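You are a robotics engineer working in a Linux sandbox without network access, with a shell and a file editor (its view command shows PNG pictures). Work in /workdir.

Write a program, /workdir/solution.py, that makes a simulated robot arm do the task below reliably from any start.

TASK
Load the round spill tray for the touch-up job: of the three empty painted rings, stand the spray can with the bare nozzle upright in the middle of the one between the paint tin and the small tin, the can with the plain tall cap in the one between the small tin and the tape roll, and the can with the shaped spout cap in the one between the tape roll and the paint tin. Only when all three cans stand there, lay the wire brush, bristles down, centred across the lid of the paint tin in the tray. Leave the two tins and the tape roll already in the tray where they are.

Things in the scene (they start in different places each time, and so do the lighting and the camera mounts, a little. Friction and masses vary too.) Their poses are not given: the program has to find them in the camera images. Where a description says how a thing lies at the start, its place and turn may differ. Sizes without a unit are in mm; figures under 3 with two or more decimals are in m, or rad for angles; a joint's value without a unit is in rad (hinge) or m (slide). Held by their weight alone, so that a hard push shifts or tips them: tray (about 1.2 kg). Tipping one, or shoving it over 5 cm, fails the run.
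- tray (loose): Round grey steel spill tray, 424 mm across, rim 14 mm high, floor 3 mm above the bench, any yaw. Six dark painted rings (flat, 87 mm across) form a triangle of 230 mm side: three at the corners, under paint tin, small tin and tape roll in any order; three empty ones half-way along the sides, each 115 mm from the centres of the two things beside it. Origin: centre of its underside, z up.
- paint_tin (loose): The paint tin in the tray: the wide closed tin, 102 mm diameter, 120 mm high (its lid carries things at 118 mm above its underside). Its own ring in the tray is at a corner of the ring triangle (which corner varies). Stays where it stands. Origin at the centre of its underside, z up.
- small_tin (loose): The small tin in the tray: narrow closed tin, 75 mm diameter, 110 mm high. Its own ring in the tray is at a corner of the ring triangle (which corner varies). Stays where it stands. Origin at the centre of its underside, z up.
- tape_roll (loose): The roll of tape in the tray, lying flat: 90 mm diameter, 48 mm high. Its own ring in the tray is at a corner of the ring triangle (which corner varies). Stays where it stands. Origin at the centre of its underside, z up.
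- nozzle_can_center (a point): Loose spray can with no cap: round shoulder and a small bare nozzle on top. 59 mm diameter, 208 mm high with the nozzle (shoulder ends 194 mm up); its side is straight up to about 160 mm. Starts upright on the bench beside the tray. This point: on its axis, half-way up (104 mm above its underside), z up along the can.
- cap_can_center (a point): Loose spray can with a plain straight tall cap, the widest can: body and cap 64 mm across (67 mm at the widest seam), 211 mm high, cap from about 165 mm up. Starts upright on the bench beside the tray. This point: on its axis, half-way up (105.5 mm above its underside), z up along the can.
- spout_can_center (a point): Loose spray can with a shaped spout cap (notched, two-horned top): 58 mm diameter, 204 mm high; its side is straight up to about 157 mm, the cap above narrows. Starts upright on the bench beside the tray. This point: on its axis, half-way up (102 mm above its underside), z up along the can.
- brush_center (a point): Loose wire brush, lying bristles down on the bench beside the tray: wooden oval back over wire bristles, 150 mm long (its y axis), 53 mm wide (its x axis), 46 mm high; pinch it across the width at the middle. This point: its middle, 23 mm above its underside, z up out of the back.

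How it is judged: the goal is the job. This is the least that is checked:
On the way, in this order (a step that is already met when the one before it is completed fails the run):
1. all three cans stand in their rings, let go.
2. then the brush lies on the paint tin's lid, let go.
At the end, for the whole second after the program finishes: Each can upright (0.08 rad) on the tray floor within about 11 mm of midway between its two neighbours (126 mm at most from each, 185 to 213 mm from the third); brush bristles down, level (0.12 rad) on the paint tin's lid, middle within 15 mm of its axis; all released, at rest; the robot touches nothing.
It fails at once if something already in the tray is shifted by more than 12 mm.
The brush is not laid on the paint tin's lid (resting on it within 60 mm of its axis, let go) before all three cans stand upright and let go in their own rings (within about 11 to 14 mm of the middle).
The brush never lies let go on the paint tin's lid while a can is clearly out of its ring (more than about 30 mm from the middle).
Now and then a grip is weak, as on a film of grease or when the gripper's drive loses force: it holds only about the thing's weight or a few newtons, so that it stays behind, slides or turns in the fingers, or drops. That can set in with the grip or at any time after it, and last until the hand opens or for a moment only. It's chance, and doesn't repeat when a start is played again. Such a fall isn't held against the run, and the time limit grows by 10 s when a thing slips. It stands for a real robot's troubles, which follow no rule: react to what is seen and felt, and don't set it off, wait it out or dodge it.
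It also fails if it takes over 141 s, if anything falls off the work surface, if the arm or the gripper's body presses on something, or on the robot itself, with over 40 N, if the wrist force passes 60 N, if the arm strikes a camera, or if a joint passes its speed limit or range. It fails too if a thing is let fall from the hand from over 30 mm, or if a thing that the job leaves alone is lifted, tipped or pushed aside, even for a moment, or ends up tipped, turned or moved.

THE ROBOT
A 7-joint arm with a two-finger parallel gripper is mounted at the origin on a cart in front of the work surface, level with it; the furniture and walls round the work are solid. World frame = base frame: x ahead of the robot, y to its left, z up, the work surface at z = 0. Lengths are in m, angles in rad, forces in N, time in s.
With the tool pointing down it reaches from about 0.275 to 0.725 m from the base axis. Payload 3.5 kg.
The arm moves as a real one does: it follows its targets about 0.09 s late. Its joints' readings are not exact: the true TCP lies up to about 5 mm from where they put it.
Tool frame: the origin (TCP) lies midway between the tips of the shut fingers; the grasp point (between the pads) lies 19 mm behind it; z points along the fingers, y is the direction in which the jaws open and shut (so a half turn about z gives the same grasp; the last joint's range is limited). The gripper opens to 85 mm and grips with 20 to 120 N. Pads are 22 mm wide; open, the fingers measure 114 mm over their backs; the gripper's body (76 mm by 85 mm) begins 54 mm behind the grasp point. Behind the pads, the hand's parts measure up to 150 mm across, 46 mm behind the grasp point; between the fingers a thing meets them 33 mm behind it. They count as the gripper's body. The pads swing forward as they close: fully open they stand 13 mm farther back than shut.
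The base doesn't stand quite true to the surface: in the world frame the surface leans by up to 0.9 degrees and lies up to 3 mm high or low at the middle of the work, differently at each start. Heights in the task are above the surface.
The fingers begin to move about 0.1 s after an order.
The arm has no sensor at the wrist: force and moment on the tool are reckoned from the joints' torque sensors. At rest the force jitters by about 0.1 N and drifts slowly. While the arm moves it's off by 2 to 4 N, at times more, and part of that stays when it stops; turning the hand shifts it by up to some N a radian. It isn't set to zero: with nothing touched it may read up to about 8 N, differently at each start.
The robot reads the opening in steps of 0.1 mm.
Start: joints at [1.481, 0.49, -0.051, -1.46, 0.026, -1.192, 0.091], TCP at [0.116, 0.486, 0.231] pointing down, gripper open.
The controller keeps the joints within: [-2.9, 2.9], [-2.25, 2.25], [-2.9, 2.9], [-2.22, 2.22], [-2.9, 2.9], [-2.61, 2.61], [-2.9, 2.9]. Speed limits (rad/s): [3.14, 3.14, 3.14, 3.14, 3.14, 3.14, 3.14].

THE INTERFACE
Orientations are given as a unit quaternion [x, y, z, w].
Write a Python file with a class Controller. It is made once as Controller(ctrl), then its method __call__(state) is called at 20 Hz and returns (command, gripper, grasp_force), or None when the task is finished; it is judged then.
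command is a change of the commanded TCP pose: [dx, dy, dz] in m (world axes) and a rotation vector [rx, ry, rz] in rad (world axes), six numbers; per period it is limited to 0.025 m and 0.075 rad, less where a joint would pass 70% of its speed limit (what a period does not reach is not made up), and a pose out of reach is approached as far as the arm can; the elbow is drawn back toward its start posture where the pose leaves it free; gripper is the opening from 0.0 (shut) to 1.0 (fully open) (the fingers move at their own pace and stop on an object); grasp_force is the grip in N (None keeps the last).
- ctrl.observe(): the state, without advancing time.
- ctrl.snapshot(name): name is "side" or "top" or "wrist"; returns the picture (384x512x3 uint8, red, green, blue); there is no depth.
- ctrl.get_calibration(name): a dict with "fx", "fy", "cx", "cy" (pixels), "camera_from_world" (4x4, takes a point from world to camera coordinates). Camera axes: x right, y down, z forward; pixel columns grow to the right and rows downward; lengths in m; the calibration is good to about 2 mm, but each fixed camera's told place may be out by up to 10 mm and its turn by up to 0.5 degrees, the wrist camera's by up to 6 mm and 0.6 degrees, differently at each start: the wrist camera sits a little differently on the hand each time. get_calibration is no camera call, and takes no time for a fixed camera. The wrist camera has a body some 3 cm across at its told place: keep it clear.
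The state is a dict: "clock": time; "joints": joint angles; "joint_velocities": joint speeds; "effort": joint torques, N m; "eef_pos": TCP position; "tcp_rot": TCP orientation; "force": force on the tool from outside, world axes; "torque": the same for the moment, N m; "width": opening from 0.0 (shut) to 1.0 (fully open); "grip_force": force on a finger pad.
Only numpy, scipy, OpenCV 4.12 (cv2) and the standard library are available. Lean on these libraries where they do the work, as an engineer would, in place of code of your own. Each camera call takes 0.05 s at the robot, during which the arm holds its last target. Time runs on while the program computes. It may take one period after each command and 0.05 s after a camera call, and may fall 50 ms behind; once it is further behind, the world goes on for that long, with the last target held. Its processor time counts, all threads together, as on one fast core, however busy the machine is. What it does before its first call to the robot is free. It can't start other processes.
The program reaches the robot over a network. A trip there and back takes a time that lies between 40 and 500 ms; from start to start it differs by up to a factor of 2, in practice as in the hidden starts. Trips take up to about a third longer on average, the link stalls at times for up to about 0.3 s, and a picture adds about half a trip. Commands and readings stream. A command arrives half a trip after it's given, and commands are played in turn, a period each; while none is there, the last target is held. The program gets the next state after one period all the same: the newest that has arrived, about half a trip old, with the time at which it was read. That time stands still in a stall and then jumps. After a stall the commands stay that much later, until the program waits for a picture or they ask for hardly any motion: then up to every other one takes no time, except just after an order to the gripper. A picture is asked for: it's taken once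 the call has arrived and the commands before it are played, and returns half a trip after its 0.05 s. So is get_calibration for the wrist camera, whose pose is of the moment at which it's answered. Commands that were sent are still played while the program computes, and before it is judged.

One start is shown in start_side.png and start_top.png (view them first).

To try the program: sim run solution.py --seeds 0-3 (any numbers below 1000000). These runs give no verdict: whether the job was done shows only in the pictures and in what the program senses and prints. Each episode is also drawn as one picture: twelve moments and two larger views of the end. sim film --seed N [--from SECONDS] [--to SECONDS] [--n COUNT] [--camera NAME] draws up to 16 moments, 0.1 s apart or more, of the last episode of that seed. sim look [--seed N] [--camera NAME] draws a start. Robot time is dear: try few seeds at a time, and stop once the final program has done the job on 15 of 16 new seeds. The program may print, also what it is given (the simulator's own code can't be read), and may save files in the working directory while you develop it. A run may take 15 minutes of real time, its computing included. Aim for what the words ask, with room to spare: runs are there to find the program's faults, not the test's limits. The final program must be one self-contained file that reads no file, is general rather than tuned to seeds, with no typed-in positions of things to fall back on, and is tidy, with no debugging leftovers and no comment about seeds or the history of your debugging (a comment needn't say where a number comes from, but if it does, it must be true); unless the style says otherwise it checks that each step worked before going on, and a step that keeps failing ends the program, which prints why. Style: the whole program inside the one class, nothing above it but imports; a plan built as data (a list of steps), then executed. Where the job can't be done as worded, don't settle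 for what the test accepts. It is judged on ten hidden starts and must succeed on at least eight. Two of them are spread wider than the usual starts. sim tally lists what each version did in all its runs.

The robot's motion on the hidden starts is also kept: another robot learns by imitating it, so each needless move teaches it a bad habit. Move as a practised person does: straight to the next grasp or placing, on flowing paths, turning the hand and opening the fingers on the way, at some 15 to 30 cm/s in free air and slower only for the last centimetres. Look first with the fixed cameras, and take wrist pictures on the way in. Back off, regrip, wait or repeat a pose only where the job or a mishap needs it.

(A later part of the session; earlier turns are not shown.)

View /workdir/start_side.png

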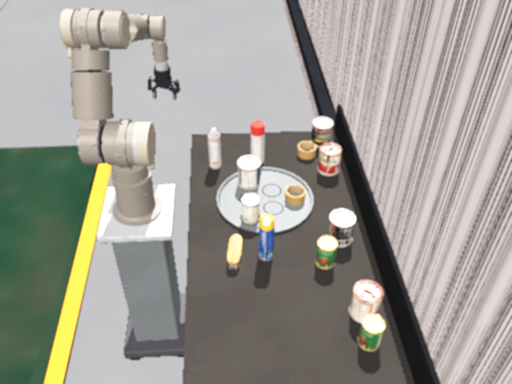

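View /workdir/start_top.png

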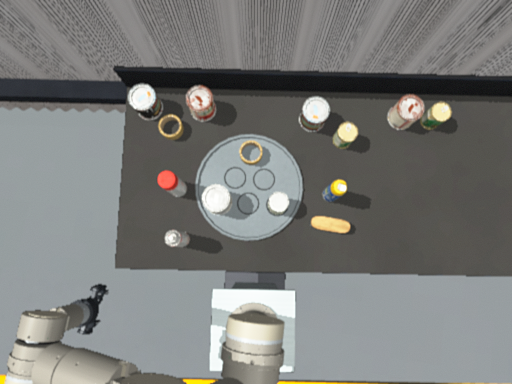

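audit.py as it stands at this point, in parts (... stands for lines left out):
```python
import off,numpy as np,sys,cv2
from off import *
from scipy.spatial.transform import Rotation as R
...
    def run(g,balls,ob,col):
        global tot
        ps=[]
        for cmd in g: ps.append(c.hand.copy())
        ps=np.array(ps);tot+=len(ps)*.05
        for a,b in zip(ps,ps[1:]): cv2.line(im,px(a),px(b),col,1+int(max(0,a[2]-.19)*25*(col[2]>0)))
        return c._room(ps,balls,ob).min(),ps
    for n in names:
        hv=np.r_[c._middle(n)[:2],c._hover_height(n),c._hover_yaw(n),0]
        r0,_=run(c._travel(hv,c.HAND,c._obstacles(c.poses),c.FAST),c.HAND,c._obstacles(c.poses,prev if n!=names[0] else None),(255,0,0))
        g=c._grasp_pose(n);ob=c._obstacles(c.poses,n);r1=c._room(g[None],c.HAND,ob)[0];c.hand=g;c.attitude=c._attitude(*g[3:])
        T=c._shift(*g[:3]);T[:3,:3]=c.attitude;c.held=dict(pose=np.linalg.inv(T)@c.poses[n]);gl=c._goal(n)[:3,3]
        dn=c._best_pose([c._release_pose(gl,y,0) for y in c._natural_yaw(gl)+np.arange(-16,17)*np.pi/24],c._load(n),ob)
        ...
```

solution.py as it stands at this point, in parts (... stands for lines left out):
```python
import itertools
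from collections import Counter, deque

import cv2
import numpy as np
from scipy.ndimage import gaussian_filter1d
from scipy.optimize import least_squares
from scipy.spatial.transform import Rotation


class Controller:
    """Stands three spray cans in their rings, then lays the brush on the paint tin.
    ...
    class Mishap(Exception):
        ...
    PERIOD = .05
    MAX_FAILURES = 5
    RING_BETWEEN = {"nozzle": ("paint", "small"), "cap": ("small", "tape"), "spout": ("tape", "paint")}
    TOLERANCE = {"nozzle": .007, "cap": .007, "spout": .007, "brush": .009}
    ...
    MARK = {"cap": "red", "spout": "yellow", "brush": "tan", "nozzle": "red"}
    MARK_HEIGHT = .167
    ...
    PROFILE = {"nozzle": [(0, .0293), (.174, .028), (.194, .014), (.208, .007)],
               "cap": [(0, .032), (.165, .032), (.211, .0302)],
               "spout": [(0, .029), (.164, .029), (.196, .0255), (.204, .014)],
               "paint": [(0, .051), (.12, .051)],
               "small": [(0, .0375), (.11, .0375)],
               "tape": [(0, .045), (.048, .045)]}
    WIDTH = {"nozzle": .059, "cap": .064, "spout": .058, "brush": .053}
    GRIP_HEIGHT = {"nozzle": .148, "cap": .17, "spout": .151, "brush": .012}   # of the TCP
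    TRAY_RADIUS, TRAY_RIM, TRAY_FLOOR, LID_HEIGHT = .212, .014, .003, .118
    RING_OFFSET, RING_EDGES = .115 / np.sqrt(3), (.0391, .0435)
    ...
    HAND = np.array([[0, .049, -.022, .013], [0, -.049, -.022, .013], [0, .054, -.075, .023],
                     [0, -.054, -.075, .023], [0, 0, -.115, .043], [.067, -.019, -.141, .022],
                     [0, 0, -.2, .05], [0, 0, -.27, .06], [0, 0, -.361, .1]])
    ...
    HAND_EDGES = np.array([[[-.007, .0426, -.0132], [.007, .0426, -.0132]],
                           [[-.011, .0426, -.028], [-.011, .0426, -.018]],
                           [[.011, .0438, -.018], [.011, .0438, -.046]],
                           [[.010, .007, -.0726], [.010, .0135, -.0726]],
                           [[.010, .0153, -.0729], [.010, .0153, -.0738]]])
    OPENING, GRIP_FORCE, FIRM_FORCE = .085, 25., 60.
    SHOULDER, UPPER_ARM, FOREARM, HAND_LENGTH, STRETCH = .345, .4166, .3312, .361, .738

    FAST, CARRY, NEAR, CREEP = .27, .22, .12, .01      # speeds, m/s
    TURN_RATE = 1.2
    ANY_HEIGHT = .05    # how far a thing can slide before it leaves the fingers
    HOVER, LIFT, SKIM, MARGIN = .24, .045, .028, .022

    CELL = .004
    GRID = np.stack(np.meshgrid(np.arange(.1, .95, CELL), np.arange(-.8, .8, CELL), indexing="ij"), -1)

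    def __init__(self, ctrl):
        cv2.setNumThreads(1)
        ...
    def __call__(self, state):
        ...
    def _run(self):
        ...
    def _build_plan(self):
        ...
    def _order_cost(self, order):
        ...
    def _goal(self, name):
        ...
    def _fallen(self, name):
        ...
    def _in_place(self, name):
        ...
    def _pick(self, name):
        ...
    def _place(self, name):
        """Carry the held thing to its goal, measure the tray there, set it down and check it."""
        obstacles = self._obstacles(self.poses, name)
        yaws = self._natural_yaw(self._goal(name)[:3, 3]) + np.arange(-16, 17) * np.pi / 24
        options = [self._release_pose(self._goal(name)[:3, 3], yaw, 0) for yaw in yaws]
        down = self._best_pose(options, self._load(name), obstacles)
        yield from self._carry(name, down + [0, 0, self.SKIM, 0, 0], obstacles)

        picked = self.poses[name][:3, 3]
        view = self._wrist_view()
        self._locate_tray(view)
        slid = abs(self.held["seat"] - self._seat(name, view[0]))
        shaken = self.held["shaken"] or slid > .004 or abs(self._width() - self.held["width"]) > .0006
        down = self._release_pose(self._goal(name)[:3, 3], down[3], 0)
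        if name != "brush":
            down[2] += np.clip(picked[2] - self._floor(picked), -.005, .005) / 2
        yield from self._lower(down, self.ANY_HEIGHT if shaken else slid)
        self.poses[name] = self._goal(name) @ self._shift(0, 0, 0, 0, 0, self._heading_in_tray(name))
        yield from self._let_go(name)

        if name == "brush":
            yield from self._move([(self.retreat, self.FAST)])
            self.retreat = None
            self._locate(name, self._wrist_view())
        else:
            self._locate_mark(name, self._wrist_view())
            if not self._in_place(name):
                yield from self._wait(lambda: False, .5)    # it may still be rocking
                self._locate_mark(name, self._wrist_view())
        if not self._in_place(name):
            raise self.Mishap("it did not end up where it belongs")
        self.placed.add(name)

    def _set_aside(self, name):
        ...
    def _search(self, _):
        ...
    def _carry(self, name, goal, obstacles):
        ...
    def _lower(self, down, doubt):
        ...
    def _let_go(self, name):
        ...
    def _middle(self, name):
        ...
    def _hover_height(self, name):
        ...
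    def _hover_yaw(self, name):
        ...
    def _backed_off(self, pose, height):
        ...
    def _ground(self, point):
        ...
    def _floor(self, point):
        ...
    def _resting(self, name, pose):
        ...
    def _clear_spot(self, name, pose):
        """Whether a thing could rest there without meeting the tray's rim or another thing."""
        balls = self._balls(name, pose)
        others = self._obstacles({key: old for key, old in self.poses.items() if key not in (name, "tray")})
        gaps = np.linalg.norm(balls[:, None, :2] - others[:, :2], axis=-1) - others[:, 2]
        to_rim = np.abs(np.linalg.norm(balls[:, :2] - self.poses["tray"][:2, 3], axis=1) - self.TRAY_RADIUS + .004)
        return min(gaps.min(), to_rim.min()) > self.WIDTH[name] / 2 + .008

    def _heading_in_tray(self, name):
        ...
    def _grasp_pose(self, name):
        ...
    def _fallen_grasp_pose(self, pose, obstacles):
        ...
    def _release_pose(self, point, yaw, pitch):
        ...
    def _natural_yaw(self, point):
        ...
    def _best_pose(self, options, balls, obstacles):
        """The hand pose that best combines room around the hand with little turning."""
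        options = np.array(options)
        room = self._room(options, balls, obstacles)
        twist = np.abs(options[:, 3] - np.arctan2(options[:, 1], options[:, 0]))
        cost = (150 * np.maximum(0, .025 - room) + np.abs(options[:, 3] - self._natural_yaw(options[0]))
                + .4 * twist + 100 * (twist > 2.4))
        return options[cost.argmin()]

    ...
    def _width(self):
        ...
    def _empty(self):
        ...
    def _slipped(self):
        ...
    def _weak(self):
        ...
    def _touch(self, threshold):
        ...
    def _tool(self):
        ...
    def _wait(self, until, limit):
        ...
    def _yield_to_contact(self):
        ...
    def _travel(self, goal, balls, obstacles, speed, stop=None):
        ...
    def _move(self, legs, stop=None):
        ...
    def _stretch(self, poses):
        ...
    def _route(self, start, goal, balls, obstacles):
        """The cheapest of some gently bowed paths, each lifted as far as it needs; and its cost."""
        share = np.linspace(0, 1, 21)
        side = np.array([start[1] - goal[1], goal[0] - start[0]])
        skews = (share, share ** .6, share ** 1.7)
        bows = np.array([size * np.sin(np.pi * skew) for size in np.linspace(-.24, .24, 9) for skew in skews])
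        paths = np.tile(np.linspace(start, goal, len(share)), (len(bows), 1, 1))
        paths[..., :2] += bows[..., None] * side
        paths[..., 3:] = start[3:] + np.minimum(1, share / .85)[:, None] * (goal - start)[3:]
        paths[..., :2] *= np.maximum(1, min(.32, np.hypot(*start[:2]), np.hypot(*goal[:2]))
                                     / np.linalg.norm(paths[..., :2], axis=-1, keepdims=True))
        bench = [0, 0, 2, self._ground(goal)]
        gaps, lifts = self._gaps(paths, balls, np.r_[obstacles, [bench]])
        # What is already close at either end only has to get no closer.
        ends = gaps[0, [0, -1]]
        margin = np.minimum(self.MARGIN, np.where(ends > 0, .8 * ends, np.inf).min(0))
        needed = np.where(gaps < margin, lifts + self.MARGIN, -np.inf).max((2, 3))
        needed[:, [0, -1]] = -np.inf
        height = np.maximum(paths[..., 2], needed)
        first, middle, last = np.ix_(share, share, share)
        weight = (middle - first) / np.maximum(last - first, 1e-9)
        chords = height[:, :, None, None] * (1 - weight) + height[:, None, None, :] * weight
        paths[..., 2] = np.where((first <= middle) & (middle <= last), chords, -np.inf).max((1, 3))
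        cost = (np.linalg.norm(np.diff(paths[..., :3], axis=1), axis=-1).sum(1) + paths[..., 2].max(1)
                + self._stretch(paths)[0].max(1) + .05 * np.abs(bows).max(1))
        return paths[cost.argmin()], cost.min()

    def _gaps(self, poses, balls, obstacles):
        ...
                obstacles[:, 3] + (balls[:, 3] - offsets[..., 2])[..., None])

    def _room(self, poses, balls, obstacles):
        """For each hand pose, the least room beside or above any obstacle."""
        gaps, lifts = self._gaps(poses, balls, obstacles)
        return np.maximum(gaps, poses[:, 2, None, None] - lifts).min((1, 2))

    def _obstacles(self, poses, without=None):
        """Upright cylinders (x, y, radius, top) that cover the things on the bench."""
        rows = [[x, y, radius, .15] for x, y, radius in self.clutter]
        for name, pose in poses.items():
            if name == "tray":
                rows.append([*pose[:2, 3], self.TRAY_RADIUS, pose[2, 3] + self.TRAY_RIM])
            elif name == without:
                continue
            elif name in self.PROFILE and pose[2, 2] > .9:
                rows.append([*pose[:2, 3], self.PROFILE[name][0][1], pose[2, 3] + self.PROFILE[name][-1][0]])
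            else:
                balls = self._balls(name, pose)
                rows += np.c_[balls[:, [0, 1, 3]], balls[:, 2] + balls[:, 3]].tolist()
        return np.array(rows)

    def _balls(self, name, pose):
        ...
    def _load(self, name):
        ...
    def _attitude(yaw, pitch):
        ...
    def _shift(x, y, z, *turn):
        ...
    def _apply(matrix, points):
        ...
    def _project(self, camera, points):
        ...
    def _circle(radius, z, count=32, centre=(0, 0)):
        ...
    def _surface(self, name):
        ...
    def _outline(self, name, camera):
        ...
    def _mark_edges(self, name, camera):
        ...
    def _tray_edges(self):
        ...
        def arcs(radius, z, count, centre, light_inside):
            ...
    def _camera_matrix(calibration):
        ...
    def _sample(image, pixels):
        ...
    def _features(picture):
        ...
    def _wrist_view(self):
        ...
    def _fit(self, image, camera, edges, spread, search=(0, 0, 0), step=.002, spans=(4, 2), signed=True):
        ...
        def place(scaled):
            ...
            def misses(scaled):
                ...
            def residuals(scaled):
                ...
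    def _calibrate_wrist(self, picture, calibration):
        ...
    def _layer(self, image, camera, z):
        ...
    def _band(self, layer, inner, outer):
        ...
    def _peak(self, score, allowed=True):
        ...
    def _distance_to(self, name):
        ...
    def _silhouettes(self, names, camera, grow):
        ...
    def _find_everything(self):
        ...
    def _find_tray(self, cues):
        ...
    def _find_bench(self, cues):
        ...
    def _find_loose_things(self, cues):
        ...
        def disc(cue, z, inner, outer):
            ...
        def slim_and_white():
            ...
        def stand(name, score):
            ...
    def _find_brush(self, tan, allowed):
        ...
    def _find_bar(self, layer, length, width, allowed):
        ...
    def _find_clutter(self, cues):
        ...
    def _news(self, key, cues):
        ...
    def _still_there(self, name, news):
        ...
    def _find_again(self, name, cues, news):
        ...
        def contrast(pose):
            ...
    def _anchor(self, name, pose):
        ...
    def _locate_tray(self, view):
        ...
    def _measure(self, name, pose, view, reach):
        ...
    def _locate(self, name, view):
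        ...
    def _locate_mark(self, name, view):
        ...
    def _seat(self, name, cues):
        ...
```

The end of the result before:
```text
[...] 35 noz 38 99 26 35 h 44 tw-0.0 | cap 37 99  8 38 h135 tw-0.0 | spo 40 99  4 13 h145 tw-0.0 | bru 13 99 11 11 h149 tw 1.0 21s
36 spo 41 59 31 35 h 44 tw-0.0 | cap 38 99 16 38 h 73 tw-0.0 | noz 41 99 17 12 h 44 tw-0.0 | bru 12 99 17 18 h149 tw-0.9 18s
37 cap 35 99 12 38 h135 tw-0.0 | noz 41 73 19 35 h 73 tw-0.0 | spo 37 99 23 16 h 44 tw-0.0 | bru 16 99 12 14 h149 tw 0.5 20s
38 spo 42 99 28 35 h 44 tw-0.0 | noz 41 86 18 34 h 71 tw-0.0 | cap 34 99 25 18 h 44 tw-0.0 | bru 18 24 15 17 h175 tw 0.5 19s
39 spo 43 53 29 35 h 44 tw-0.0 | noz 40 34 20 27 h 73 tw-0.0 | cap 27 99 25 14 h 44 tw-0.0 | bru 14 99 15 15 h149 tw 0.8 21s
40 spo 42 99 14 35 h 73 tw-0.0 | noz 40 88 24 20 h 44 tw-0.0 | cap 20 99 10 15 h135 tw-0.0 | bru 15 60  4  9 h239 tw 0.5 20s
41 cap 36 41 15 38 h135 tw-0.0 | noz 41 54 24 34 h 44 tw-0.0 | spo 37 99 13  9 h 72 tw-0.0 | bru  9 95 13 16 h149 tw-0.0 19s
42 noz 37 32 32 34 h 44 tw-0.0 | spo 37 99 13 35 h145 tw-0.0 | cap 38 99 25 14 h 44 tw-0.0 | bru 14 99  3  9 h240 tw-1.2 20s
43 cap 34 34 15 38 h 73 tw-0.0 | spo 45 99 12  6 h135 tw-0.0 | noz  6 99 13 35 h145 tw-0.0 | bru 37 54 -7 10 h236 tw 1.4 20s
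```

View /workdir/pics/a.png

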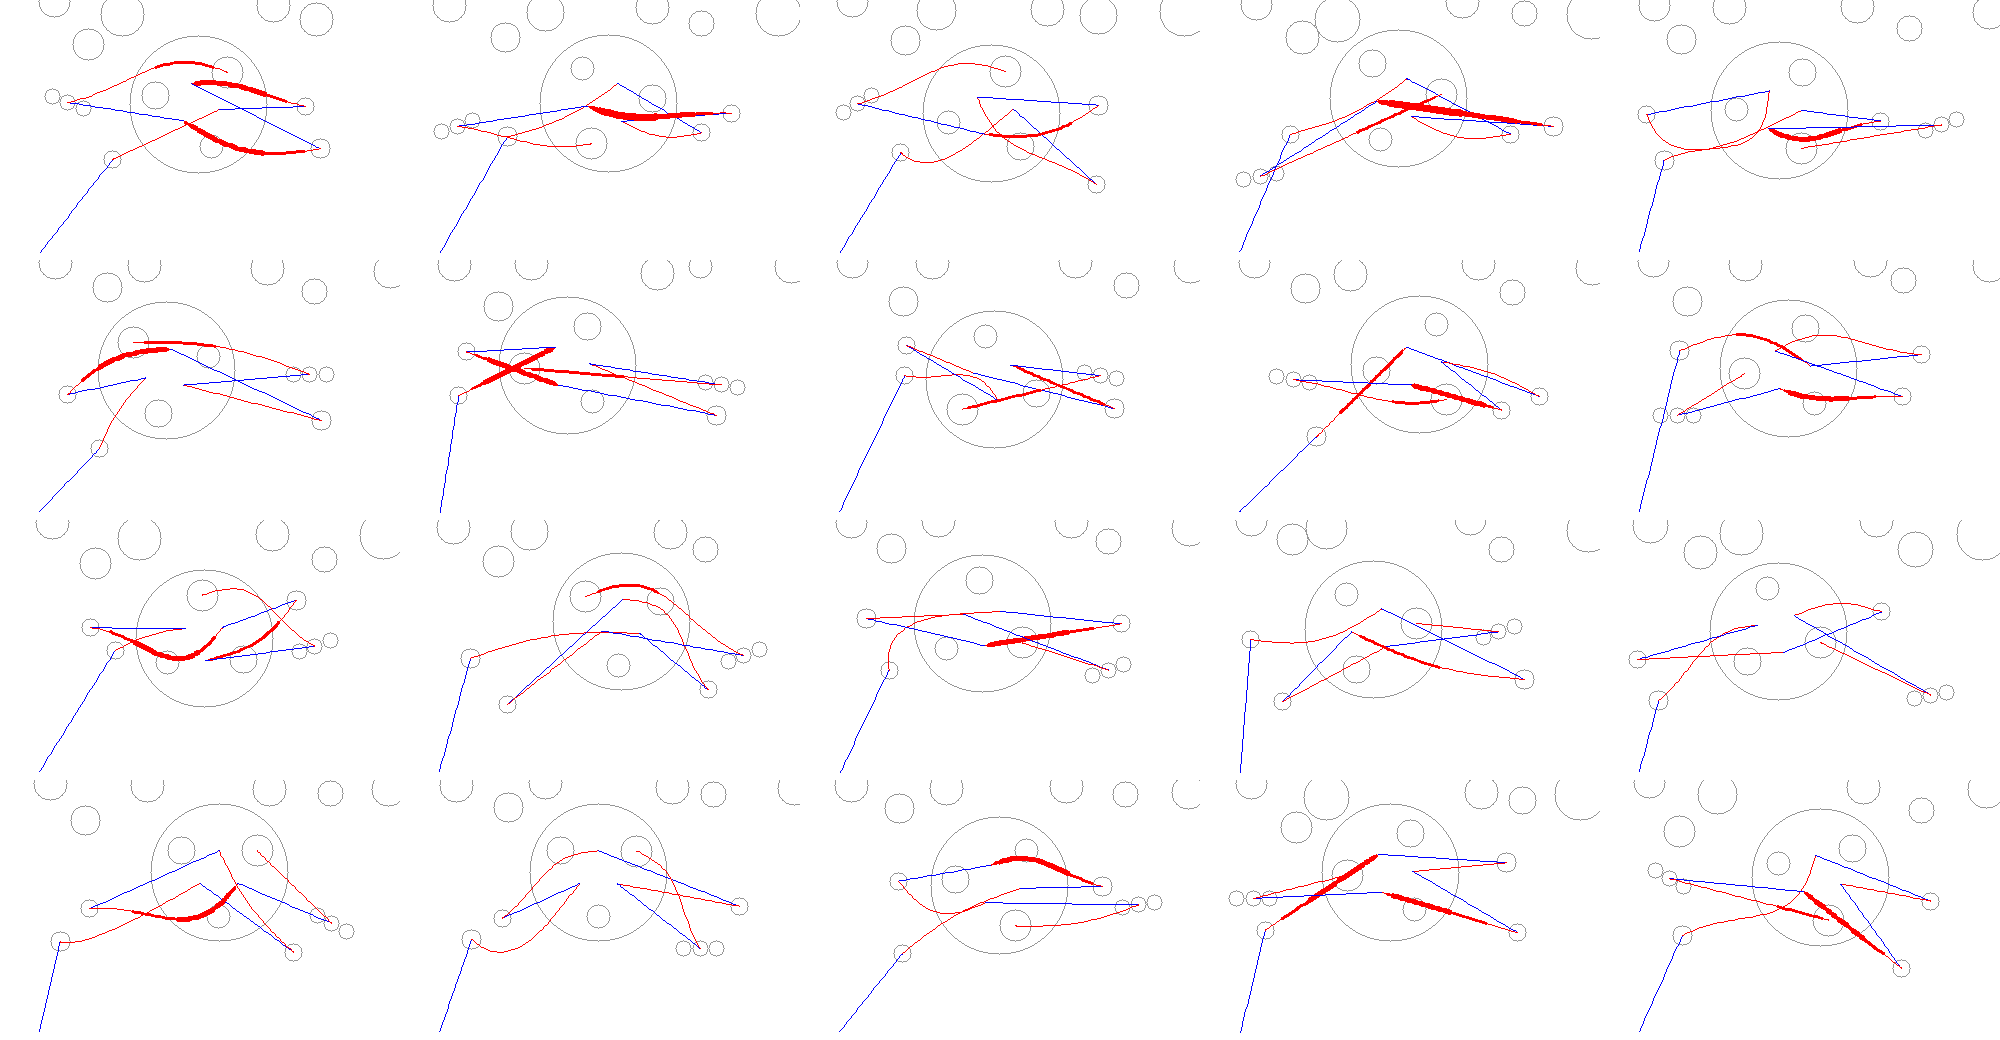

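```bash
cd /workdir; python3 - <<'E'
exec(open('ed.py').read())
r1('''        down = self._best_pose(options, self._load(name), obstacles)
''','''        down = self._best_pose(options, self._load(name), self._obstacles(self.poses, name, "tray", "paint"))
''')
r1("def _obstacles(self, poses, without=None):","def _obstacles(self, poses, *without):")
r1('''            if name == "tray":
                rows.append([*pose[:2, 3], self.TRAY_RADIUS, pose[2, 3] + self.TRAY_RIM])
            elif name == without:
                continue
''','''            if name in without:
                continue
            if name == "tray":
                rows.append([*pose[:2, 3], self.TRAY_RADIUS, pose[2, 3] + self.TRAY_RIM])
''')
r1('''self._obstacles({key: old for key, old in self.poses.items() if key not in (name, "tray")})''','''self._obstacles(self.poses, name, "tray")''')
r1('''        needed[:, [0, -1]] = -np.inf
        height = np.maximum(paths[..., 2], needed)
''','''        needed[:, [0, -1]] = -np.inf
        height = np.maximum(paths[..., 2], maximum_filter1d(needed, 3, axis=1))
''')
r1('''        cost = (np.linalg.norm(np.diff(paths''','''        paths = np.concatenate([np.tile(start, (len(bows), 1, 1)), paths, np.tile(goal, (len(bows), 1, 1))], 1)
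        cost = (np.linalg.norm(np.diff(paths''')
r1("import gaussian_filter1d","import gaussian_filter1d, maximum_filter1d")
r1("share = np.linspace(0, 1, 21)","share = np.linspace(0, 1, 25)")
r1("(150 * np.maximum(0, .025 - room)","(120 * np.maximum(0, .022 - room)")
save()
E
sed -i "s/c._load(n),ob)\$/c._load(n),c._obstacles(c.poses,n,'tray','paint'))/" audit.py; python3 audit.py; OMP_NUM_THREADS=1 python3 off.py | head -3 | cut -c1-20
```

```bash
cd /workdir; python3 audit.py >/dev/null
```

View /workdir/pics/a.png

```text
0 noz 36 99 24 35 h 44 tw-0.0 | spo 45 46 20 34 h145 tw-0.0 | cap 34 99 19 24 h135 tw-0.4 | bru 24 61 18 18 h233 tw 0.9 21s
1 cap 35 99 25 38 h 44 tw-0.0 | spo 45 38 29 35 h 44 tw-0.0 | noz 40 99 20 20 h236 tw-0.0 | bru 20 99 18 20 h149 tw 1.1 20s
2 spo 40 73 25 35 h 44 tw-0.0 | noz 41 99 21 23 h 73 tw 0.1 | cap 23 99 18 26 h 73 tw-0.0 | bru 26 99 20 20 h212 tw 1.3 21s
3 spo 41 99 25 35 h 44 tw-0.0 | noz 40 46 25 35 h 44 tw-0.0 | cap 37 99 19 21 h233 tw-0.0 | bru 21 99 20 21 h240 tw 0.3 22s
4 cap 35 77 21 38 h 44 tw-0.0 | spo 45 99 22 24 h 45 tw 0.1 | noz 24 99 19 24 h145 tw-0.3 | bru 23 99 19 21 h149 tw-1.0 21s
5 spo 41 83 28 35 h 44 tw-0.0 | noz 41 99 19 30 h145 tw-0.0 | cap 30 99 33 23 h 44 tw 0.3 | bru 23 99 20 21 h237 tw-1.0 20s
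6 spo 41 45 17 35 h145 tw-0.0 | noz 40 50 16 35 h145 tw-0.0 | cap 37 99 22 21 h 44 tw-0.0 | bru 21 99 20 21 h240 tw-0.3 22s
7 spo 41 20 20 35 h 44 tw-0.0 | noz 40 55 35 34 h 44 tw-0.0 | cap 38 99 19 22 h 73 tw-0.3 | bru 22 70 15 20 h232 tw-1.1 19s
8 cap 35 99 17 38 h 73 tw-0.0 | noz 41 51 27 27 h 44 tw 0.5 | spo 27 58 16 24 h145 tw 0.1 | bru 24 99 15 20 h233 tw 1.0 19s
9 cap 36 68 20 38 h 73 tw-0.0 | spo 45 67 21 25 h 73 tw 0.1 | noz 25 99 19 24 h135 tw-0.1 | bru 24 99 19 20 h149 tw-0.2 20s
10 noz 39 30 26 34 h 43 tw-0.0 | spo 37 98 21 23 h135 tw-0.4 | cap 23 83 18 23 h 73 tw-0.4 | bru 23 80 15 20 h233 tw 0.0 19s
11 cap 35 99 26 38 h 44 tw-0.0 | spo 45 99 20 35 h 73 tw-0.0 | noz 37 99 22 22 h 44 tw-0.7 | bru 22 99 18 19 h240 tw-0.6 21s
12 spo 40 62 24 35 h 45 tw-0.0 | noz 40 99 20 35 h145 tw-0.0 | cap 37 99 25 18 h 44 tw-0.0 | bru 18 99 20 20 h149 tw-0.3 19s
13 noz 38 99 28 35 h 44 tw-0.0 | cap 37 99 21 21 h 73 tw-0.1 | spo 21 99 18 22 h 73 tw 0.1 | bru 22 99 20 20 h149 tw 0.2 20s
14 cap 33 68 28 38 h 44 tw-0.0 | spo 45 99 16 35 h 73 tw-0.0 | noz 36 99 23 23 h 44 tw-0.4 | bru 23 99 21 21 h149 tw-0.2 18s
15 cap 34 27 24 38 h 44 tw-0.0 | spo 45 99 20 35 h 76 tw-0.0 | noz 37 99 16 19 h135 tw-0.4 | bru 19 99 18 19 h149 tw-0.8 20s
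16 cap 33 18 18 38 h 45 tw-0.0 | spo 45 99 18 35 h 73 tw-0.0 | noz 40 99 26 26 h 44 tw 0.8 | bru 26 99 17 20 h149 tw-0.9 19s
17 noz 37 99 22 35 h 73 tw-0.0 | cap 38 99 17 29 h135 tw-0.0 | spo 29 99 23 23 h 44 tw-0.3 | bru 22 99 17 20 h149 tw-1.1 18s
18 spo 40 99 19 35 h145 tw-0.0 | cap 38 99 35 22 h 44 tw 0.1 | noz 22 99 19 22 h135 tw-0.1 | bru 22 99 20 20 h149 tw-0.2 20s
19 cap 35 99 31 38 h 44 tw-0.0 | spo 45 99 23 23 h 44 tw-0.0 | noz 23 99 19 26 h145 tw-0.4 | bru 25 25 13 18 h236 tw 0.4 20s
20 cap 35 69 19 38 h 73 tw-0.0 | noz 41 99 17 35 h135 tw-0.0 | spo 37 99 21 21 h 44 tw 0.5 | bru 21 99 14 19 h237 tw 1.9 22s
21 spo 43 58 17 35 h145 tw-0.0 | noz 40 38 27 35 h 44 tw-0.0 | cap 37 99 25 18 h 44 tw 0.1 | bru 18 60 20 21 h149 tw-0.1 21s
22 noz 39 97 27 34 h 44 tw-0.0 | spo 38 99 23 22 h 43 tw-0.4 | cap 22 99 20 25 h 73 tw-0.4 | bru 23 83 17 20 h149 tw 0.0 19s
23 spo 42 99 27 35 h 44 tw-0.0 | noz 40 99 30 35 h 44 tw-0.0 | cap 37 99 26 18 h 44 tw-0.0 | bru 18 99 20 21 h149 tw-0.1 20s
24 spo 39 58 20 35 h135 tw-0.0 | noz 40 99 16 23 h 73 tw 0.5 | cap 23 99 30 24 h 44 tw 0.5 | bru 24 99 18 20 h165 tw 1.6 20s
25 spo 40 99 23 35 h 44 tw-0.0 | cap 38 49 22 32 h 44 tw-0.0 | noz 32 99 19 22 h135 tw-0.5 | bru 22 79 18 19 h149 tw-2.1 19s
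26 cap 34 81 25 38 h 44 tw-0.0 | spo 45 60 20 26 h135 tw-0.1 | noz 26 99 19 27 h145 tw-0.0 | bru 25 77 18 20 h149 tw-0.5 20s
27 cap 36 99 33 38 h 44 tw-0.0 | spo 45 45 21 35 h 76 tw-0.0 | noz 40 99 24 24 h 44 tw 0.7 | bru 21 99 19 19 h240 tw 0.7 20s
28 cap 35 99 19 38 h 73 tw-0.0 | spo 45 99 16 24 h 76 tw 0.7 | noz 24 76 15 25 h145 tw 0.5 | bru 23 99 20 20 h240 tw-0.6 21s
29 cap 36 83 26 38 h 44 tw-0.0 | spo 45 84 24 26 h 44 tw-0.1 | noz 26 99 24 23 h 44 tw 0.3 | bru 23 99 18 18 h149 tw-0.4 20s
30 noz 37 99 34 34 h 44 tw-0.0 | spo 45 75 20 33 h145 tw-0.0 | cap 33 99 38 25 h 44 tw 0.4 | bru 25 99 21 21 h236 tw-1.0 20s
31 noz 36 68 22 35 h 44 tw-0.0 | spo 37 99 23 35 h 44 tw-0.0 | cap 38 99 21 18 h 73 tw-0.0 | bru 18 99 18 18 h149 tw-1.9 20s
32 cap 34 99 29 38 h 44 tw-0.0 | spo 45 46 17 35 h 76 tw-0.0 | noz 37 99 19 19 h135 tw 0.4 | bru 19 25 19 20 h149 tw 0.8 19s
33 noz 38 99 28 34 h 44 tw-0.0 | cap 38 38 17 26 h 73 tw-0.0 | spo 26 99 23 21 h 44 tw 0.1 | bru 21 99 19 19 h149 tw 0.9 19s
34 noz 38 77 29 35 h 43 tw-0.0 | spo 45 67 23 22 h 44 tw 0.4 | cap 22 99 20 23 h 73 tw 0.3 | bru 22 99 18 18 h149 tw 1.2 20s
35 noz 38 99 26 35 h 44 tw-0.0 | cap 37 99 18 38 h135 tw-0.0 | spo 40 99 19 18 h145 tw 0.1 | bru 18 99 19 19 h149 tw 1.3 22s
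36 spo 41 59 31 35 h 44 tw-0.0 | cap 38 99 17 38 h 73 tw-0.0 | noz 41 99 22 18 h 44 tw 0.3 | bru 18 99 19 19 h149 tw-0.8 18s
37 cap 35 99 20 38 h135 tw-0.0 | noz 41 73 21 35 h 73 tw-0.0 | spo 37 99 23 16 h 44 tw-0.0 | bru 16 99 17 19 h149 tw 0.4 20s
38 spo 42 99 28 35 h 44 tw-0.0 | noz 41 86 21 34 h 72 tw-0.0 | cap 34 99 25 18 h 44 tw-0.0 | bru 18 24 19 19 h175 tw 0.7 19s
39 spo 43 53 29 35 h 44 tw-0.0 | noz 40 34 22 27 h 73 tw-0.0 | cap 27 99 26 24 h 44 tw 0.4 | bru 21 99 17 19 h149 tw 0.7 21s
40 spo 42 99 18 35 h 73 tw-0.0 | noz 40 88 26 26 h 44 tw 0.1 | cap 26 99 19 25 h135 tw-0.3 | bru 25 60 19 20 h239 tw 1.0 20s
41 cap 36 41 16 38 h135 tw-0.0 | noz 41 54 24 34 h 44 tw-0.0 | spo 37 99 19 20 h 72 tw 0.4 | bru 20 95 15 20 h233 tw-0.2 20s
42 noz 37 32 32 34 h 44 tw-0.0 | spo 37 99 20 35 h145 tw-0.0 | cap 38 99 30 20 h 44 tw-0.4 | bru 20 99 19 21 h240 tw-0.6 20s
43 cap 34 34 20 38 h 73 tw-0.0 | spo 45 99 19 21 h135 tw-0.5 | noz 21 98 20 25 h145 tw-0.3 | bru 25 54 21 21 h236 tw 0.5 21s
0 0.40 0.10 [1.0, 1.
1 0.43 0.11 [1.0, 1.
2 0.45 0.11 [0.93, 0
```

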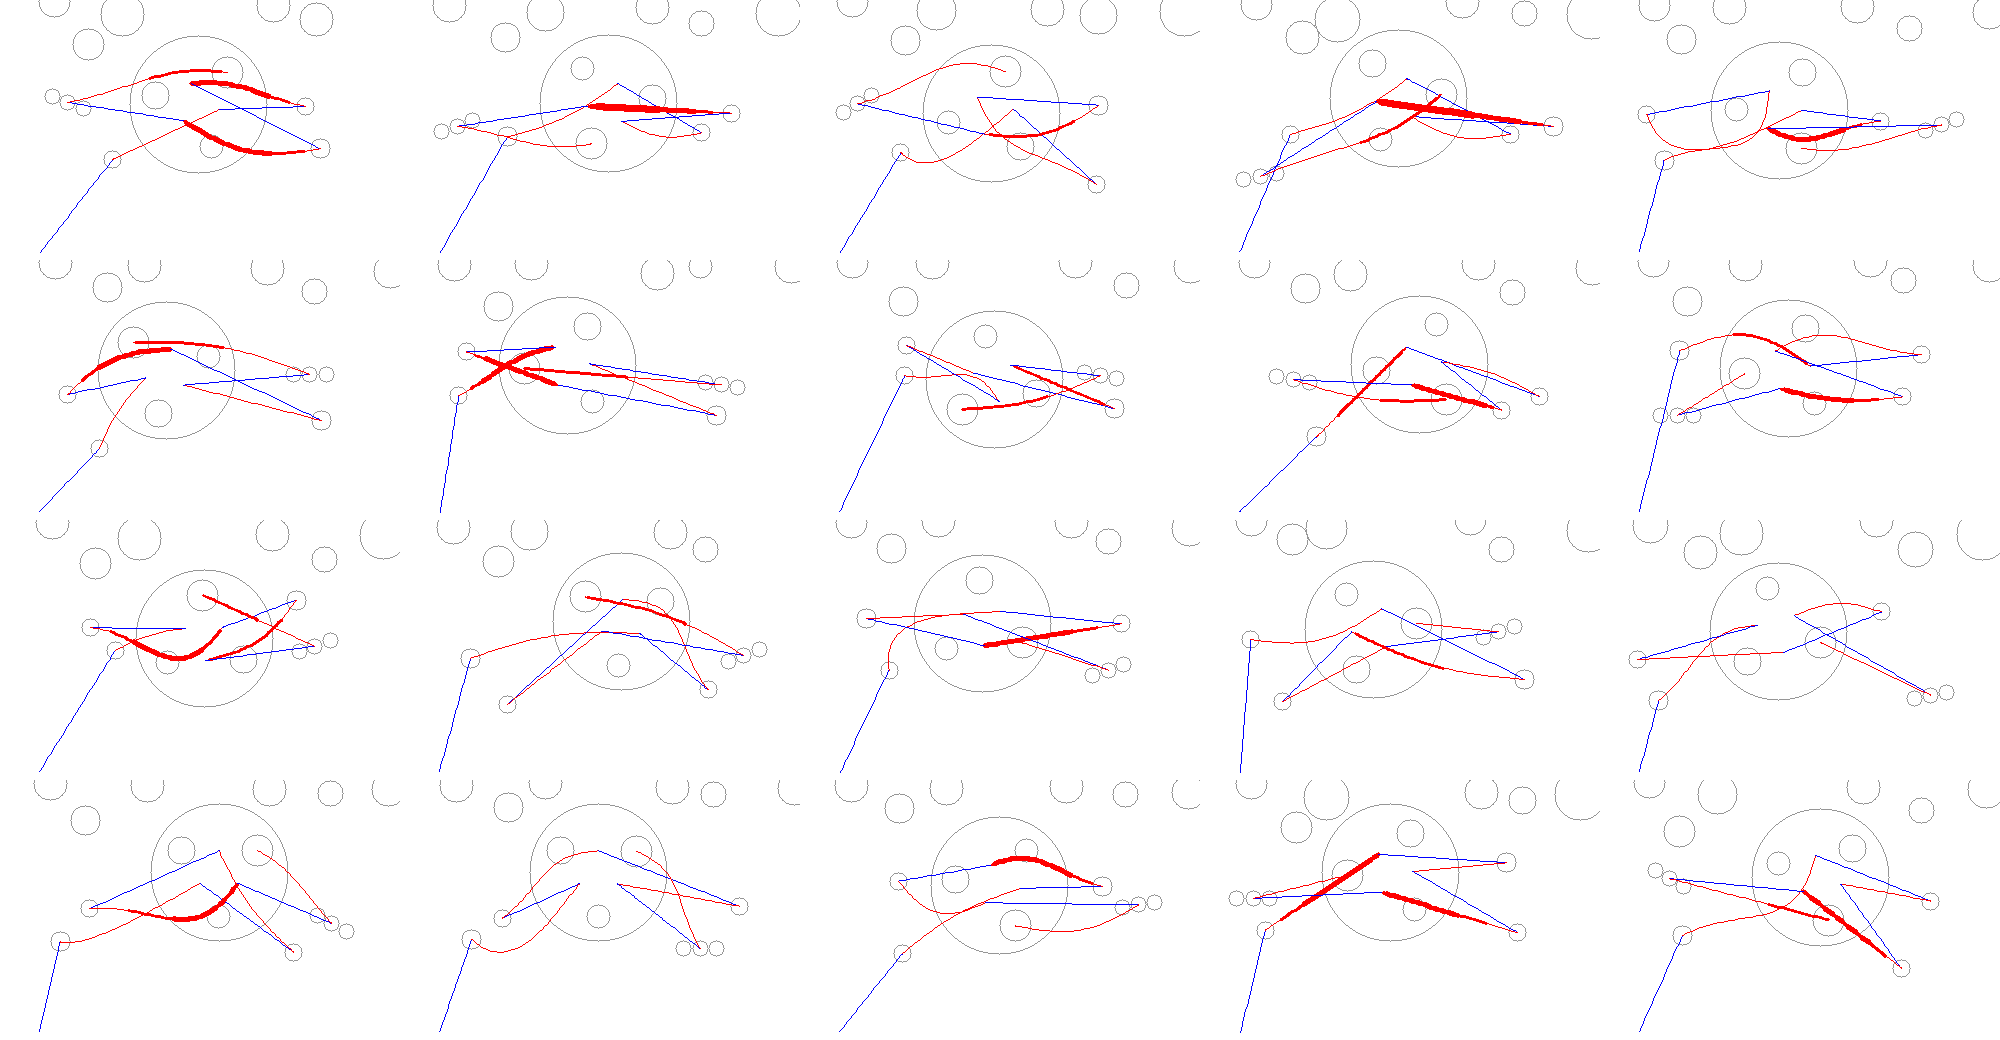

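```bash
cd /workdir; sed -i 's/.24, .045, .028, .022/.24, .045, .028, .025/' solution.py; sed -n 1,420p solution.py; awk 'length>120' solution.py; wc -l solution.py
```

```text
import itertools
from collections import Counter, deque

import cv2
import numpy as np
from scipy.ndimage import gaussian_filter1d, maximum_filter1d
from scipy.optimize import least_squares
from scipy.spatial.transform import Rotation


class Controller:
    """Stands three spray cans in their rings, then lays the brush on the paint tin.

    Lengths are in m.  A thing's pose is a 4x4 matrix at the centre of its underside.
    A hand pose is (x, y, z, yaw, pitch); pitch turns the hand about its jaw axis.
    """

    class Mishap(Exception):
        """A step did not work."""

    PERIOD = .05
    MAX_FAILURES = 5

    RING_BETWEEN = {"nozzle": ("paint", "small"), "cap": ("small", "tape"), "spout": ("tape", "paint")}
    TOLERANCE = {"nozzle": .007, "cap": .007, "spout": .007, "brush": .009}
    # Each can's colour changes to its mark at about MARK_HEIGHT; the brush's mark is its wooden back.
    MARK = {"cap": "red", "spout": "yellow", "brush": "tan", "nozzle": "red"}
    MARK_HEIGHT = .167
    # Outlines as (height, radius) circles.
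    PROFILE = {"nozzle": [(0, .0293), (.174, .028), (.194, .014), (.208, .007)],
               "cap": [(0, .032), (.165, .032), (.211, .0302)],
               "spout": [(0, .029), (.164, .029), (.196, .0255), (.204, .014)],
               "paint": [(0, .051), (.12, .051)],
               "small": [(0, .0375), (.11, .0375)],
               "tape": [(0, .045), (.048, .045)]}
    WIDTH = {"nozzle": .059, "cap": .064, "spout": .058, "brush": .053}
    GRIP_HEIGHT = {"nozzle": .148, "cap": .17, "spout": .151, "brush": .012}   # of the TCP
    TRAY_RADIUS, TRAY_RIM, TRAY_FLOOR, LID_HEIGHT = .212, .014, .003, .118
    RING_OFFSET, RING_EDGES = .115 / np.sqrt(3), (.0391, .0435)

    # Balls (x, y, z, radius) in the tool frame that cover the open hand, its camera and the wrist.
    HAND = np.array([[0, .049, -.022, .013], [0, -.049, -.022, .013], [0, .054, -.075, .023],
                     [0, -.054, -.075, .023], [0, 0, -.115, .043], [.067, -.019, -.141, .022],
                     [0, 0, -.2, .05], [0, 0, -.27, .06], [0, 0, -.361, .1]])
    # Edges of the right half of the open hand, as the wrist camera sees them (dark side on the right).
    HAND_EDGES = np.array([[[-.007, .0426, -.0132], [.007, .0426, -.0132]],
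                           [[-.011, .0426, -.028], [-.011, .0426, -.018]],
                           [[.011, .0438, -.018], [.011, .0438, -.046]],
                           [[.010, .007, -.0726], [.010, .0135, -.0726]],
                           [[.010, .0153, -.0729], [.010, .0153, -.0738]]])
    OPENING, GRIP_FORCE, FIRM_FORCE = .085, 25., 60.
    SHOULDER, UPPER_ARM, FOREARM, HAND_LENGTH, STRETCH = .345, .4166, .3312, .361, .738

    FAST, CARRY, NEAR, CREEP = .27, .22, .12, .01      # speeds, m/s
    TURN_RATE = 1.2
    ANY_HEIGHT = .05    # how far a thing can slide before it leaves the fingers
    HOVER, LIFT, SKIM, MARGIN = .24, .045, .028, .025

    CELL = .004
    GRID = np.stack(np.meshgrid(np.arange(.1, .95, CELL), np.arange(-.8, .8, CELL), indexing="ij"), -1)

    def __init__(self, ctrl):
        cv2.setNumThreads(1)
        self.ctrl = ctrl
        self.state = None
        self.opening, self.force = 1., self.GRIP_FORCE
        self.hand = self.attitude = self.home = self.retreat = None
        self.poses, self.cameras, self.first_look = {}, {}, {}
        self.clutter = self.bench_level = self.edge_distance = None
        self.anchored = False
        self.held = None
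        self.placed, self.lost = set(), set()
        self.plan = deque()
        self.routine = self._run()

    def __call__(self, state):
        self.state = state
        return next(self.routine, None)

    # ------------------------------------------------------------------ plan

    def _run(self):
        try:
            self._find_everything()
        except self.Mishap as why:
            print(f"Stopped before moving: {why}")
            return
        self._build_plan()
        failures = Counter()
        while self.plan:
            action, name = self.plan.popleft()
            try:
                yield from getattr(self, "_" + action)(name)
            except self.Mishap as why:
                failures[name] += 1
                print(f"{self.state['clock']:.1f} s, {action} {name}: {why}")
                if self.opening < 1:
                    yield from self._let_go(name)
                if failures[name] >= self.MAX_FAILURES:
                    print(f"Stopped: the {name} failed {failures[name]} times, last because {why}.")
                    return
                self._build_plan()
        print("Done: the three cans stand in their rings and the brush lies on the paint tin.")

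    def _build_plan(self):
        """List the steps that are still to do, as (action, thing), from what is known now."""
        cans = [name for name in self.RING_BETWEEN if name not in self.placed]
        steps = [("search", name) for name in self.lost][:1]
        steps += [(action, name) for name in cans if self._fallen(name) for action in ("pick", "set_aside")]
        order = min(itertools.permutations(cans), key=self._order_cost)
        steps += [(action, name) for name in (*order, "brush") if name not in self.placed
                  for action in ("pick", "place")]
        self.plan = deque(steps)

    def _order_cost(self, order):
        """Length of the job's paths when the cans go in this order."""
        poses, here, cost = dict(self.poses), self.hand[:2], 0.
        for name in order:
            start, goal = poses.pop(name), self._goal(name)
            load = np.array([[0, 0, self.GRIP_HEIGHT[name] - .032, .032]])
            ends = [np.r_[p[:3, 3] + [0, 0, self.GRIP_HEIGHT[name] + self.SKIM], 0, 0] for p in (start, goal)]
            obstacles = self._obstacles(poses)
            blocked = self._room(ends[1][None], load, obstacles)[0] < 0
            cost += np.linalg.norm(start[:2, 3] - here) + self._route(*ends, load, obstacles)[1] + 10 * blocked
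            poses[name], here = goal, goal[:2, 3]
        return cost + np.linalg.norm(self.poses["brush"][:2, 3] - here)

    def _goal(self, name):
        """Where a thing belongs."""
        goal = self.poses["paint"].copy()
        if name == "brush":
            return goal @ self._shift(0, 0, self.LID_HEIGHT)
        goal[:3, 3] = np.mean([self.poses[n][:3, 3] for n in self.RING_BETWEEN[name]], 0)
        return goal

    def _fallen(self, name):
        return self.poses[name][2, 2] < .8

    def _in_place(self, name):
        offset = self.poses[name][:3, 3] - self._goal(name)[:3, 3]
        return (np.hypot(*offset[:2]) < self.TOLERANCE[name] and abs(offset[2]) < .01
                and self.poses[name][2, 2] > .99)

    # ----------------------------------------------------------------- steps

    def _pick(self, name):
        """Come in above a thing, measure it with the wrist camera, go down and grip it."""
        hover = np.r_[self._middle(name)[:2], self._hover_height(name), self._hover_yaw(name), 0]
        yield from self._travel(hover, self.HAND, self._obstacles(self.poses), self.FAST)
        self._locate(name, self._wrist_view())
        if self._in_place(name):
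            self.placed.add(name)
            return self._build_plan()

        grasp = self._grasp_pose(name)
        above = self._backed_off(grasp, .25 * grasp[2] + .75 * self.hand[2])
        if (yield from self._move([(above, self.NEAR), (grasp, self.NEAR)], self._touch(10.))):
            yield self._yield_to_contact()
            self.retreat = above
            raise self.Mishap("the hand met something on the way down")

        self.force = self.FIRM_FORCE if self._fallen(name) else self.GRIP_FORCE
        self.opening = 0.
        yield from self._wait(lambda: self.state["grip_force"] > .7 * self.force or self._empty(), 1.2)
        cues, _ = self._wrist_view()
        if not -.009 < self._width() - self.WIDTH[name] < .002 or self._weak():
            raise self.Mishap(f"no sound grip: {self._width() * 1000:.0f} mm, {self.state['grip_force']:.0f} N")
        self.held = {"width": self._width(), "shaken": False, "pose": np.linalg.inv(self._tool()) @ self.poses[name]}
        self.held["seat"] = self._seat(name, cues)

    def _place(self, name):
        """Carry the held thing to its goal, measure the tray there, set it down and check it."""
        obstacles = self._obstacles(self.poses, name)
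        yaws = self._natural_yaw(self._goal(name)[:3, 3]) + np.arange(-16, 17) * np.pi / 24
        options = [self._release_pose(self._goal(name)[:3, 3], yaw, 0) for yaw in yaws]
        down = self._best_pose(options, self._load(name), self._obstacles(self.poses, name, "tray", "paint"))
        yield from self._carry(name, down + [0, 0, self.SKIM, 0, 0], obstacles)

        picked = self.poses[name][:3, 3]
        view = self._wrist_view()
        self._locate_tray(view)
        slid = abs(self.held["seat"] - self._seat(name, view[0]))
        shaken = self.held["shaken"] or slid > .004 or abs(self._width() - self.held["width"]) > .0006
        down = self._release_pose(self._goal(name)[:3, 3], down[3], 0)
        if name != "brush":
            down[2] += np.clip(picked[2] - self._floor(picked), -.005, .005) / 2
        yield from self._lower(down, self.ANY_HEIGHT if shaken else slid)
        self.poses[name] = self._goal(name) @ self._shift(0, 0, 0, 0, 0, self._heading_in_tray(name))
        yield from self._let_go(name)

        if name == "brush":
            yield from self._move([(self.retreat, self.FAST)])
            self.retreat = None
            self._locate(name, self._wrist_view())
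        else:
            self._locate_mark(name, self._wrist_view())
            if not self._in_place(name):
                yield from self._wait(lambda: False, .5)    # it may still be rocking
                self._locate_mark(name, self._wrist_view())
        if not self._in_place(name):
            raise self.Mishap("it did not end up where it belongs")
        self.placed.add(name)

    def _set_aside(self, name):
        """Put a fallen can down on a free spot: upright if the grip allows that, else lying ready for such a grip."""
        axis = self.held["pose"][:3, 2]
        standing = self.hand[4] != 0
        pitch = np.arctan2(-axis[0], -axis[2]) if standing else 0.
        side = np.sign(self.hand[3] - np.arctan2(self.hand[1], self.hand[0]))
        reach = np.linalg.norm(self.GRID, axis=-1)
        spots = self.GRID[::6, ::6][((reach > .43) & (reach < .62) & (self.edge_distance > .12))[::6, ::6]]
        height = (self._attitude(0, pitch) @ self.held["pose"][:3, 3])[2]
        height = (0 if standing else self.WIDTH[name] / 2) - height
        options = np.array([[x, y, self._ground([x, y]) + height, np.arctan2(y, x) + side * np.pi / 2, pitch]
                            for x, y in spots])
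        obstacles = self._obstacles(self.poses, name)
        room = self._room(options, self._load(name), obstacles)
        down = options[np.argmax(np.minimum(room, .07) - .05 * np.linalg.norm(spots - self.hand[:2], axis=1))]
        yield from self._carry(name, down + [0, 0, self.SKIM, 0, 0], obstacles)
        yield from self._lower(down, .02 if standing else .005)
        self.poses[name] = self._tool() @ self.held["pose"]
        if standing:
            self.poses[name] = self._resting(name, self.poses[name])
        yield from self._let_go(name)
        yield from self._wait(lambda: not standing, 1.5)    # a can that was just stood up rocks for a while
        self._build_plan()

    def _search(self, _):
        """Take the arm out of the fixed cameras' way and find whatever is not where it was."""
        yield from self._travel(self.home, self.HAND, self._obstacles(self.poses), self.FAST)
        cues = {key: self._features(self.ctrl.snapshot(key)) for key in ("top", "side")}
        news = {key: self._news(key, cues[key]) for key in cues}
        self.lost |= {name for name in self.MARK if not self._still_there(name, news)}
        self.placed -= self.lost
        for name in self.MARK:
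            if name in self.lost:
                self._find_again(name, cues["top"], news)
                self.lost.remove(name)
        self._build_plan()

    # --------------------------------------------------------- parts of steps

    def _carry(self, name, goal, obstacles):
        """Carry the held thing to a hand pose.  If it slips, stop and put it down where that is safe."""
        start = self.hand.copy()
        self.retreat = self.hand + [0, 0, self.LIFT, 0, 0]
        trouble = lambda: self._slipped() or self._weak()
        while (yield from self._travel(goal, self._load(name), obstacles, self.CARRY, trouble)):
            felt, fell_from = self._tool(), self.state["eef_pos"][2] - start[2]
            yield from self._wait(self._empty, .5)
            pose = felt @ self.held["pose"]
            if self._empty():
                self.poses[name] = pose if self._fallen(name) else self._resting(name, pose)
                if fell_from > .06 or self._fallen(name):
                    self.lost.add(name)
                yield from self._move([(self._backed_off(self.hand, self._hover_height(name)), self.NEAR)])
                raise self.Mishap("it slipped out of the fingers")
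            rest = self._resting(name, pose)
            if self._fallen(name) or self._clear_spot(name, rest):
                # Back to where it began to slip, in case it stands on the floor and was dragged.
                floor = rest[2, 3] + (self.WIDTH[name] / 2 if pose[2, 2] < .7 else 0)
                down = np.r_[felt[:2, 3], felt[2, 3] - pose[2, 3] + floor, self.hand[3:]]
                yield from self._move([(np.r_[down[:2], self.hand[2:]], self.NEAR)])
                yield from self._lower(down, self.ANY_HEIGHT)
                self.poses[name] = self._shift(0, 0, floor - pose[2, 3]) @ pose if pose[2, 2] < .7 else rest
                raise self.Mishap("it slipped in the fingers")
            # Nowhere to put it: carry on, with room below for as far as it can have slid.
            self.held.update(width=self._width(), shaken=True)
            self.retreat = self._backed_off(self.hand, start[2] + self.LIFT) + [0, 0, self.SKIM, 0, 0]
            goal = goal + [0, 0, self.SKIM, 0, 0]
            obstacles = obstacles + [0, 0, 0, self.SKIM]
            trouble = self._slipped

    def _lower(self, down, doubt):
        """Lower the held thing onto the floor, creeping over the stretch in which it may touch."""
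        legs = [(down + [0, 0, doubt + height, 0, 0], speed) for height, speed in
                ((.015, self.NEAR), (.003, self.NEAR / 2)) if down[2] + doubt + height < self.hand[2]]
        creep = [(down - [0, 0, .001, 0, 0], self.CREEP * (1 if doubt < .02 else 1.5))]
        touched = self._touch(5.)
        if (yield from self._move(legs + creep, lambda: touched() or (legs and self._slipped()))):
            if not touched():
                yield from self._move(creep, lambda: touched() or self._empty())
            yield self._yield_to_contact()

    def _let_go(self, name):
        """Open the fingers; the next move will begin by drawing them back clear of the thing."""
        self.opening, self.held = 1., None
        yield from self._wait(lambda: self._width() > self.WIDTH[name] + .008, 1.5)
        self.retreat = self._backed_off(self.hand, self._hover_height(name))

    def _middle(self, name):
        return (self.poses[name] @ [0, 0, .023 if name == "brush" else .104, 1])[:3]

    def _hover_height(self, name):
        """TCP height from which the wrist camera sees all of a thing and the fingers are clear of it."""
        return self.poses[name][2, 3] + (.11 if name == "brush" else .14 if self._fallen(name) else self.HOVER)

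    def _hover_yaw(self, name):
        if not self._fallen(name):
            return self._grasp_pose(name)[3]
        pose = self.poses[name]
        yaws = np.arctan2(pose[1, 2], pose[0, 2]) + np.pi * np.arange(-2, 3)
        options = [np.r_[self._middle(name)[:2], self.HOVER, yaw, 0] for yaw in yaws]
        return self._best_pose(options, self.HAND, self._obstacles(self.poses))[3]

    def _backed_off(self, pose, height):
        """A hand pose drawn back along the fingers to at least this height."""
        along = self._attitude(*pose[3:])[:, 2]
        return pose + np.r_[along * max(0, height - pose[2]) / along[2], 0, 0]

    def _ground(self, point):
        """Height of the bench at a point: the tray's underside lies in its plane."""
        tray = self.poses["tray"]
        return tray[2, 3] - tray[:2, 2] @ (point[:2] - tray[:2, 3])

    def _floor(self, point):
        """Height of the bench, the tray's floor or a tin's lid, whichever is uppermost at a point."""
        tops = [self._ground(point)]
        for name, radius, height in (("tray", self.TRAY_RADIUS, self.TRAY_FLOOR), ("paint", .051, self.LID_HEIGHT),
                                     ("small", .0375, .11)):
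            if np.linalg.norm(point[:2] - self.poses[name][:2, 3]) < radius:
                tops.append(self._ground(point) + height + self.TRAY_FLOOR * (name != "tray"))
        return max(tops)

    def _resting(self, name, pose):
        """The pose of a thing after it has come straight down, upright, from this one."""
        yaw = np.arctan2(pose[1, 0], pose[0, 0]) if name == "brush" else 0.
        return self._shift(*pose[:2, 3], self._floor(pose[:3, 3]), 0, 0, yaw)

    def _clear_spot(self, name, pose):
        """Whether a thing could rest there without meeting the tray's rim or another thing."""
        balls = self._balls(name, pose)
        others = self._obstacles(self.poses, name, "tray")
        gaps = np.linalg.norm(balls[:, None, :2] - others[:, :2], axis=-1) - others[:, 2]
        to_rim = np.abs(np.linalg.norm(balls[:, :2] - self.poses["tray"][:2, 3], axis=1) - self.TRAY_RADIUS + .004)
        return min(gaps.min(), to_rim.min()) > self.WIDTH[name] / 2 + .008

    def _heading_in_tray(self, name):
        """The held thing's turn about the vertical, counted in the frame of its goal."""
        pose = np.linalg.inv(self._goal(name)) @ self._tool() @ self.held["pose"]
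        return np.arctan2(pose[1, 0], pose[0, 0])

    def _grasp_pose(self, name):
        pose, obstacles = self.poses[name], self._obstacles(self.poses, name)
        if self._fallen(name):
            return self._fallen_grasp_pose(pose, obstacles)
        point = (pose @ [0, 0, self.GRIP_HEIGHT[name], 1])[:3]
        if name == "brush":
            yaws = np.arctan2(pose[1, 1], pose[0, 1]) + np.pi * np.arange(-2, 3)
        else:
            yaws = self._natural_yaw(point) + np.arange(-12, 13) * np.pi / 24
        return self._best_pose([np.r_[point, yaw, 0] for yaw in yaws], self.HAND, obstacles)

    def _fallen_grasp_pose(self, pose, obstacles):
        """A grip that leans 45 degrees toward the can's head, so that it can be stood up; else one from above."""
        head, turns = np.arctan2(pose[1, 2], pose[0, 2]), np.arange(-2, 3)
        point = (pose @ [0, 0, .14, 1])[:3] - [0, 0, .012]
        leaning = self._best_pose([np.r_[point, head + k * np.pi, (-1.) ** k * np.pi / 4] for k in turns],
                                  self.HAND, obstacles)
        lean, elbow = self._stretch(leaning)
        crosswise = abs(np.sin(head - np.arctan2(point[1], point[0]))) > .7
        if crosswise and lean == 0 and elbow < 1.9 and self._room(leaning[None], self.HAND, obstacles)[0] > .008:
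            return leaning
        for along in (.1, .075, .125, .05, .15, .025):
            point = (pose @ [0, 0, along, 1])[:3] - [0, 0, .014]
            upright = self._best_pose([np.r_[point, head + k * np.pi, 0] for k in turns], self.HAND, obstacles)
            if self._room(upright[None], self.HAND, obstacles)[0] > .003:
                return upright
        raise self.Mishap("it lies where the fingers cannot get round it")

    def _release_pose(self, point, yaw, pitch):
        """Hand pose that sets the held thing's underside on a point."""
        return np.r_[point - self._attitude(yaw, pitch) @ self.held["pose"][:3, 3], yaw, pitch]

    def _natural_yaw(self, point):
        """The yaw the hand arrives with if the last joint keeps still."""
        return self.hand[3] + np.arctan2(point[1], point[0]) - np.arctan2(self.hand[1], self.hand[0])

    def _best_pose(self, options, balls, obstacles):
        """The hand pose that best combines room around the hand with little turning."""
        options = np.array(options)
        room = self._room(options, balls, obstacles)
        twist = np.abs(options[:, 3] - np.arctan2(options[:, 1], options[:, 0]))
        cost = (120 * np.maximum(0, .022 - room) + np.abs(options[:, 3] - self._natural_yaw(options[0]))
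                + .4 * twist + 100 * (twist > 2.4))
        return options[cost.argmin()]

    # ---------------------------------------------------------------- sensing

    def _width(self):
        return self.state["width"] * self.OPENING

    def _empty(self):
        return self._width() < .008

    def _slipped(self):
        return abs(self._width() - self.held["width"]) > .0015

    def _weak(self):
        return self.state["grip_force"] < .65 * self.force

    def _touch(self, threshold):
        """A test for an upward push on the hand beyond what it reads now."""
        rest = self.state["force"][2]
        return lambda: self.state["force"][2] - rest > threshold

    def _tool(self):
        pose = self._shift(*self.state["eef_pos"])
        pose[:3, :3] = Rotation.from_quat(self.state["tcp_rot"]).as_matrix()
        return pose

    # ----------------------------------------------------------------- motion

    def _wait(self, until, limit):
        """Keep still until a test is met, or for a limited time."""
        for _ in range(round(limit / self.PERIOD)):
            yield np.zeros(6), self.opening, self.force
            if until():
                return

959 solution.py
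```

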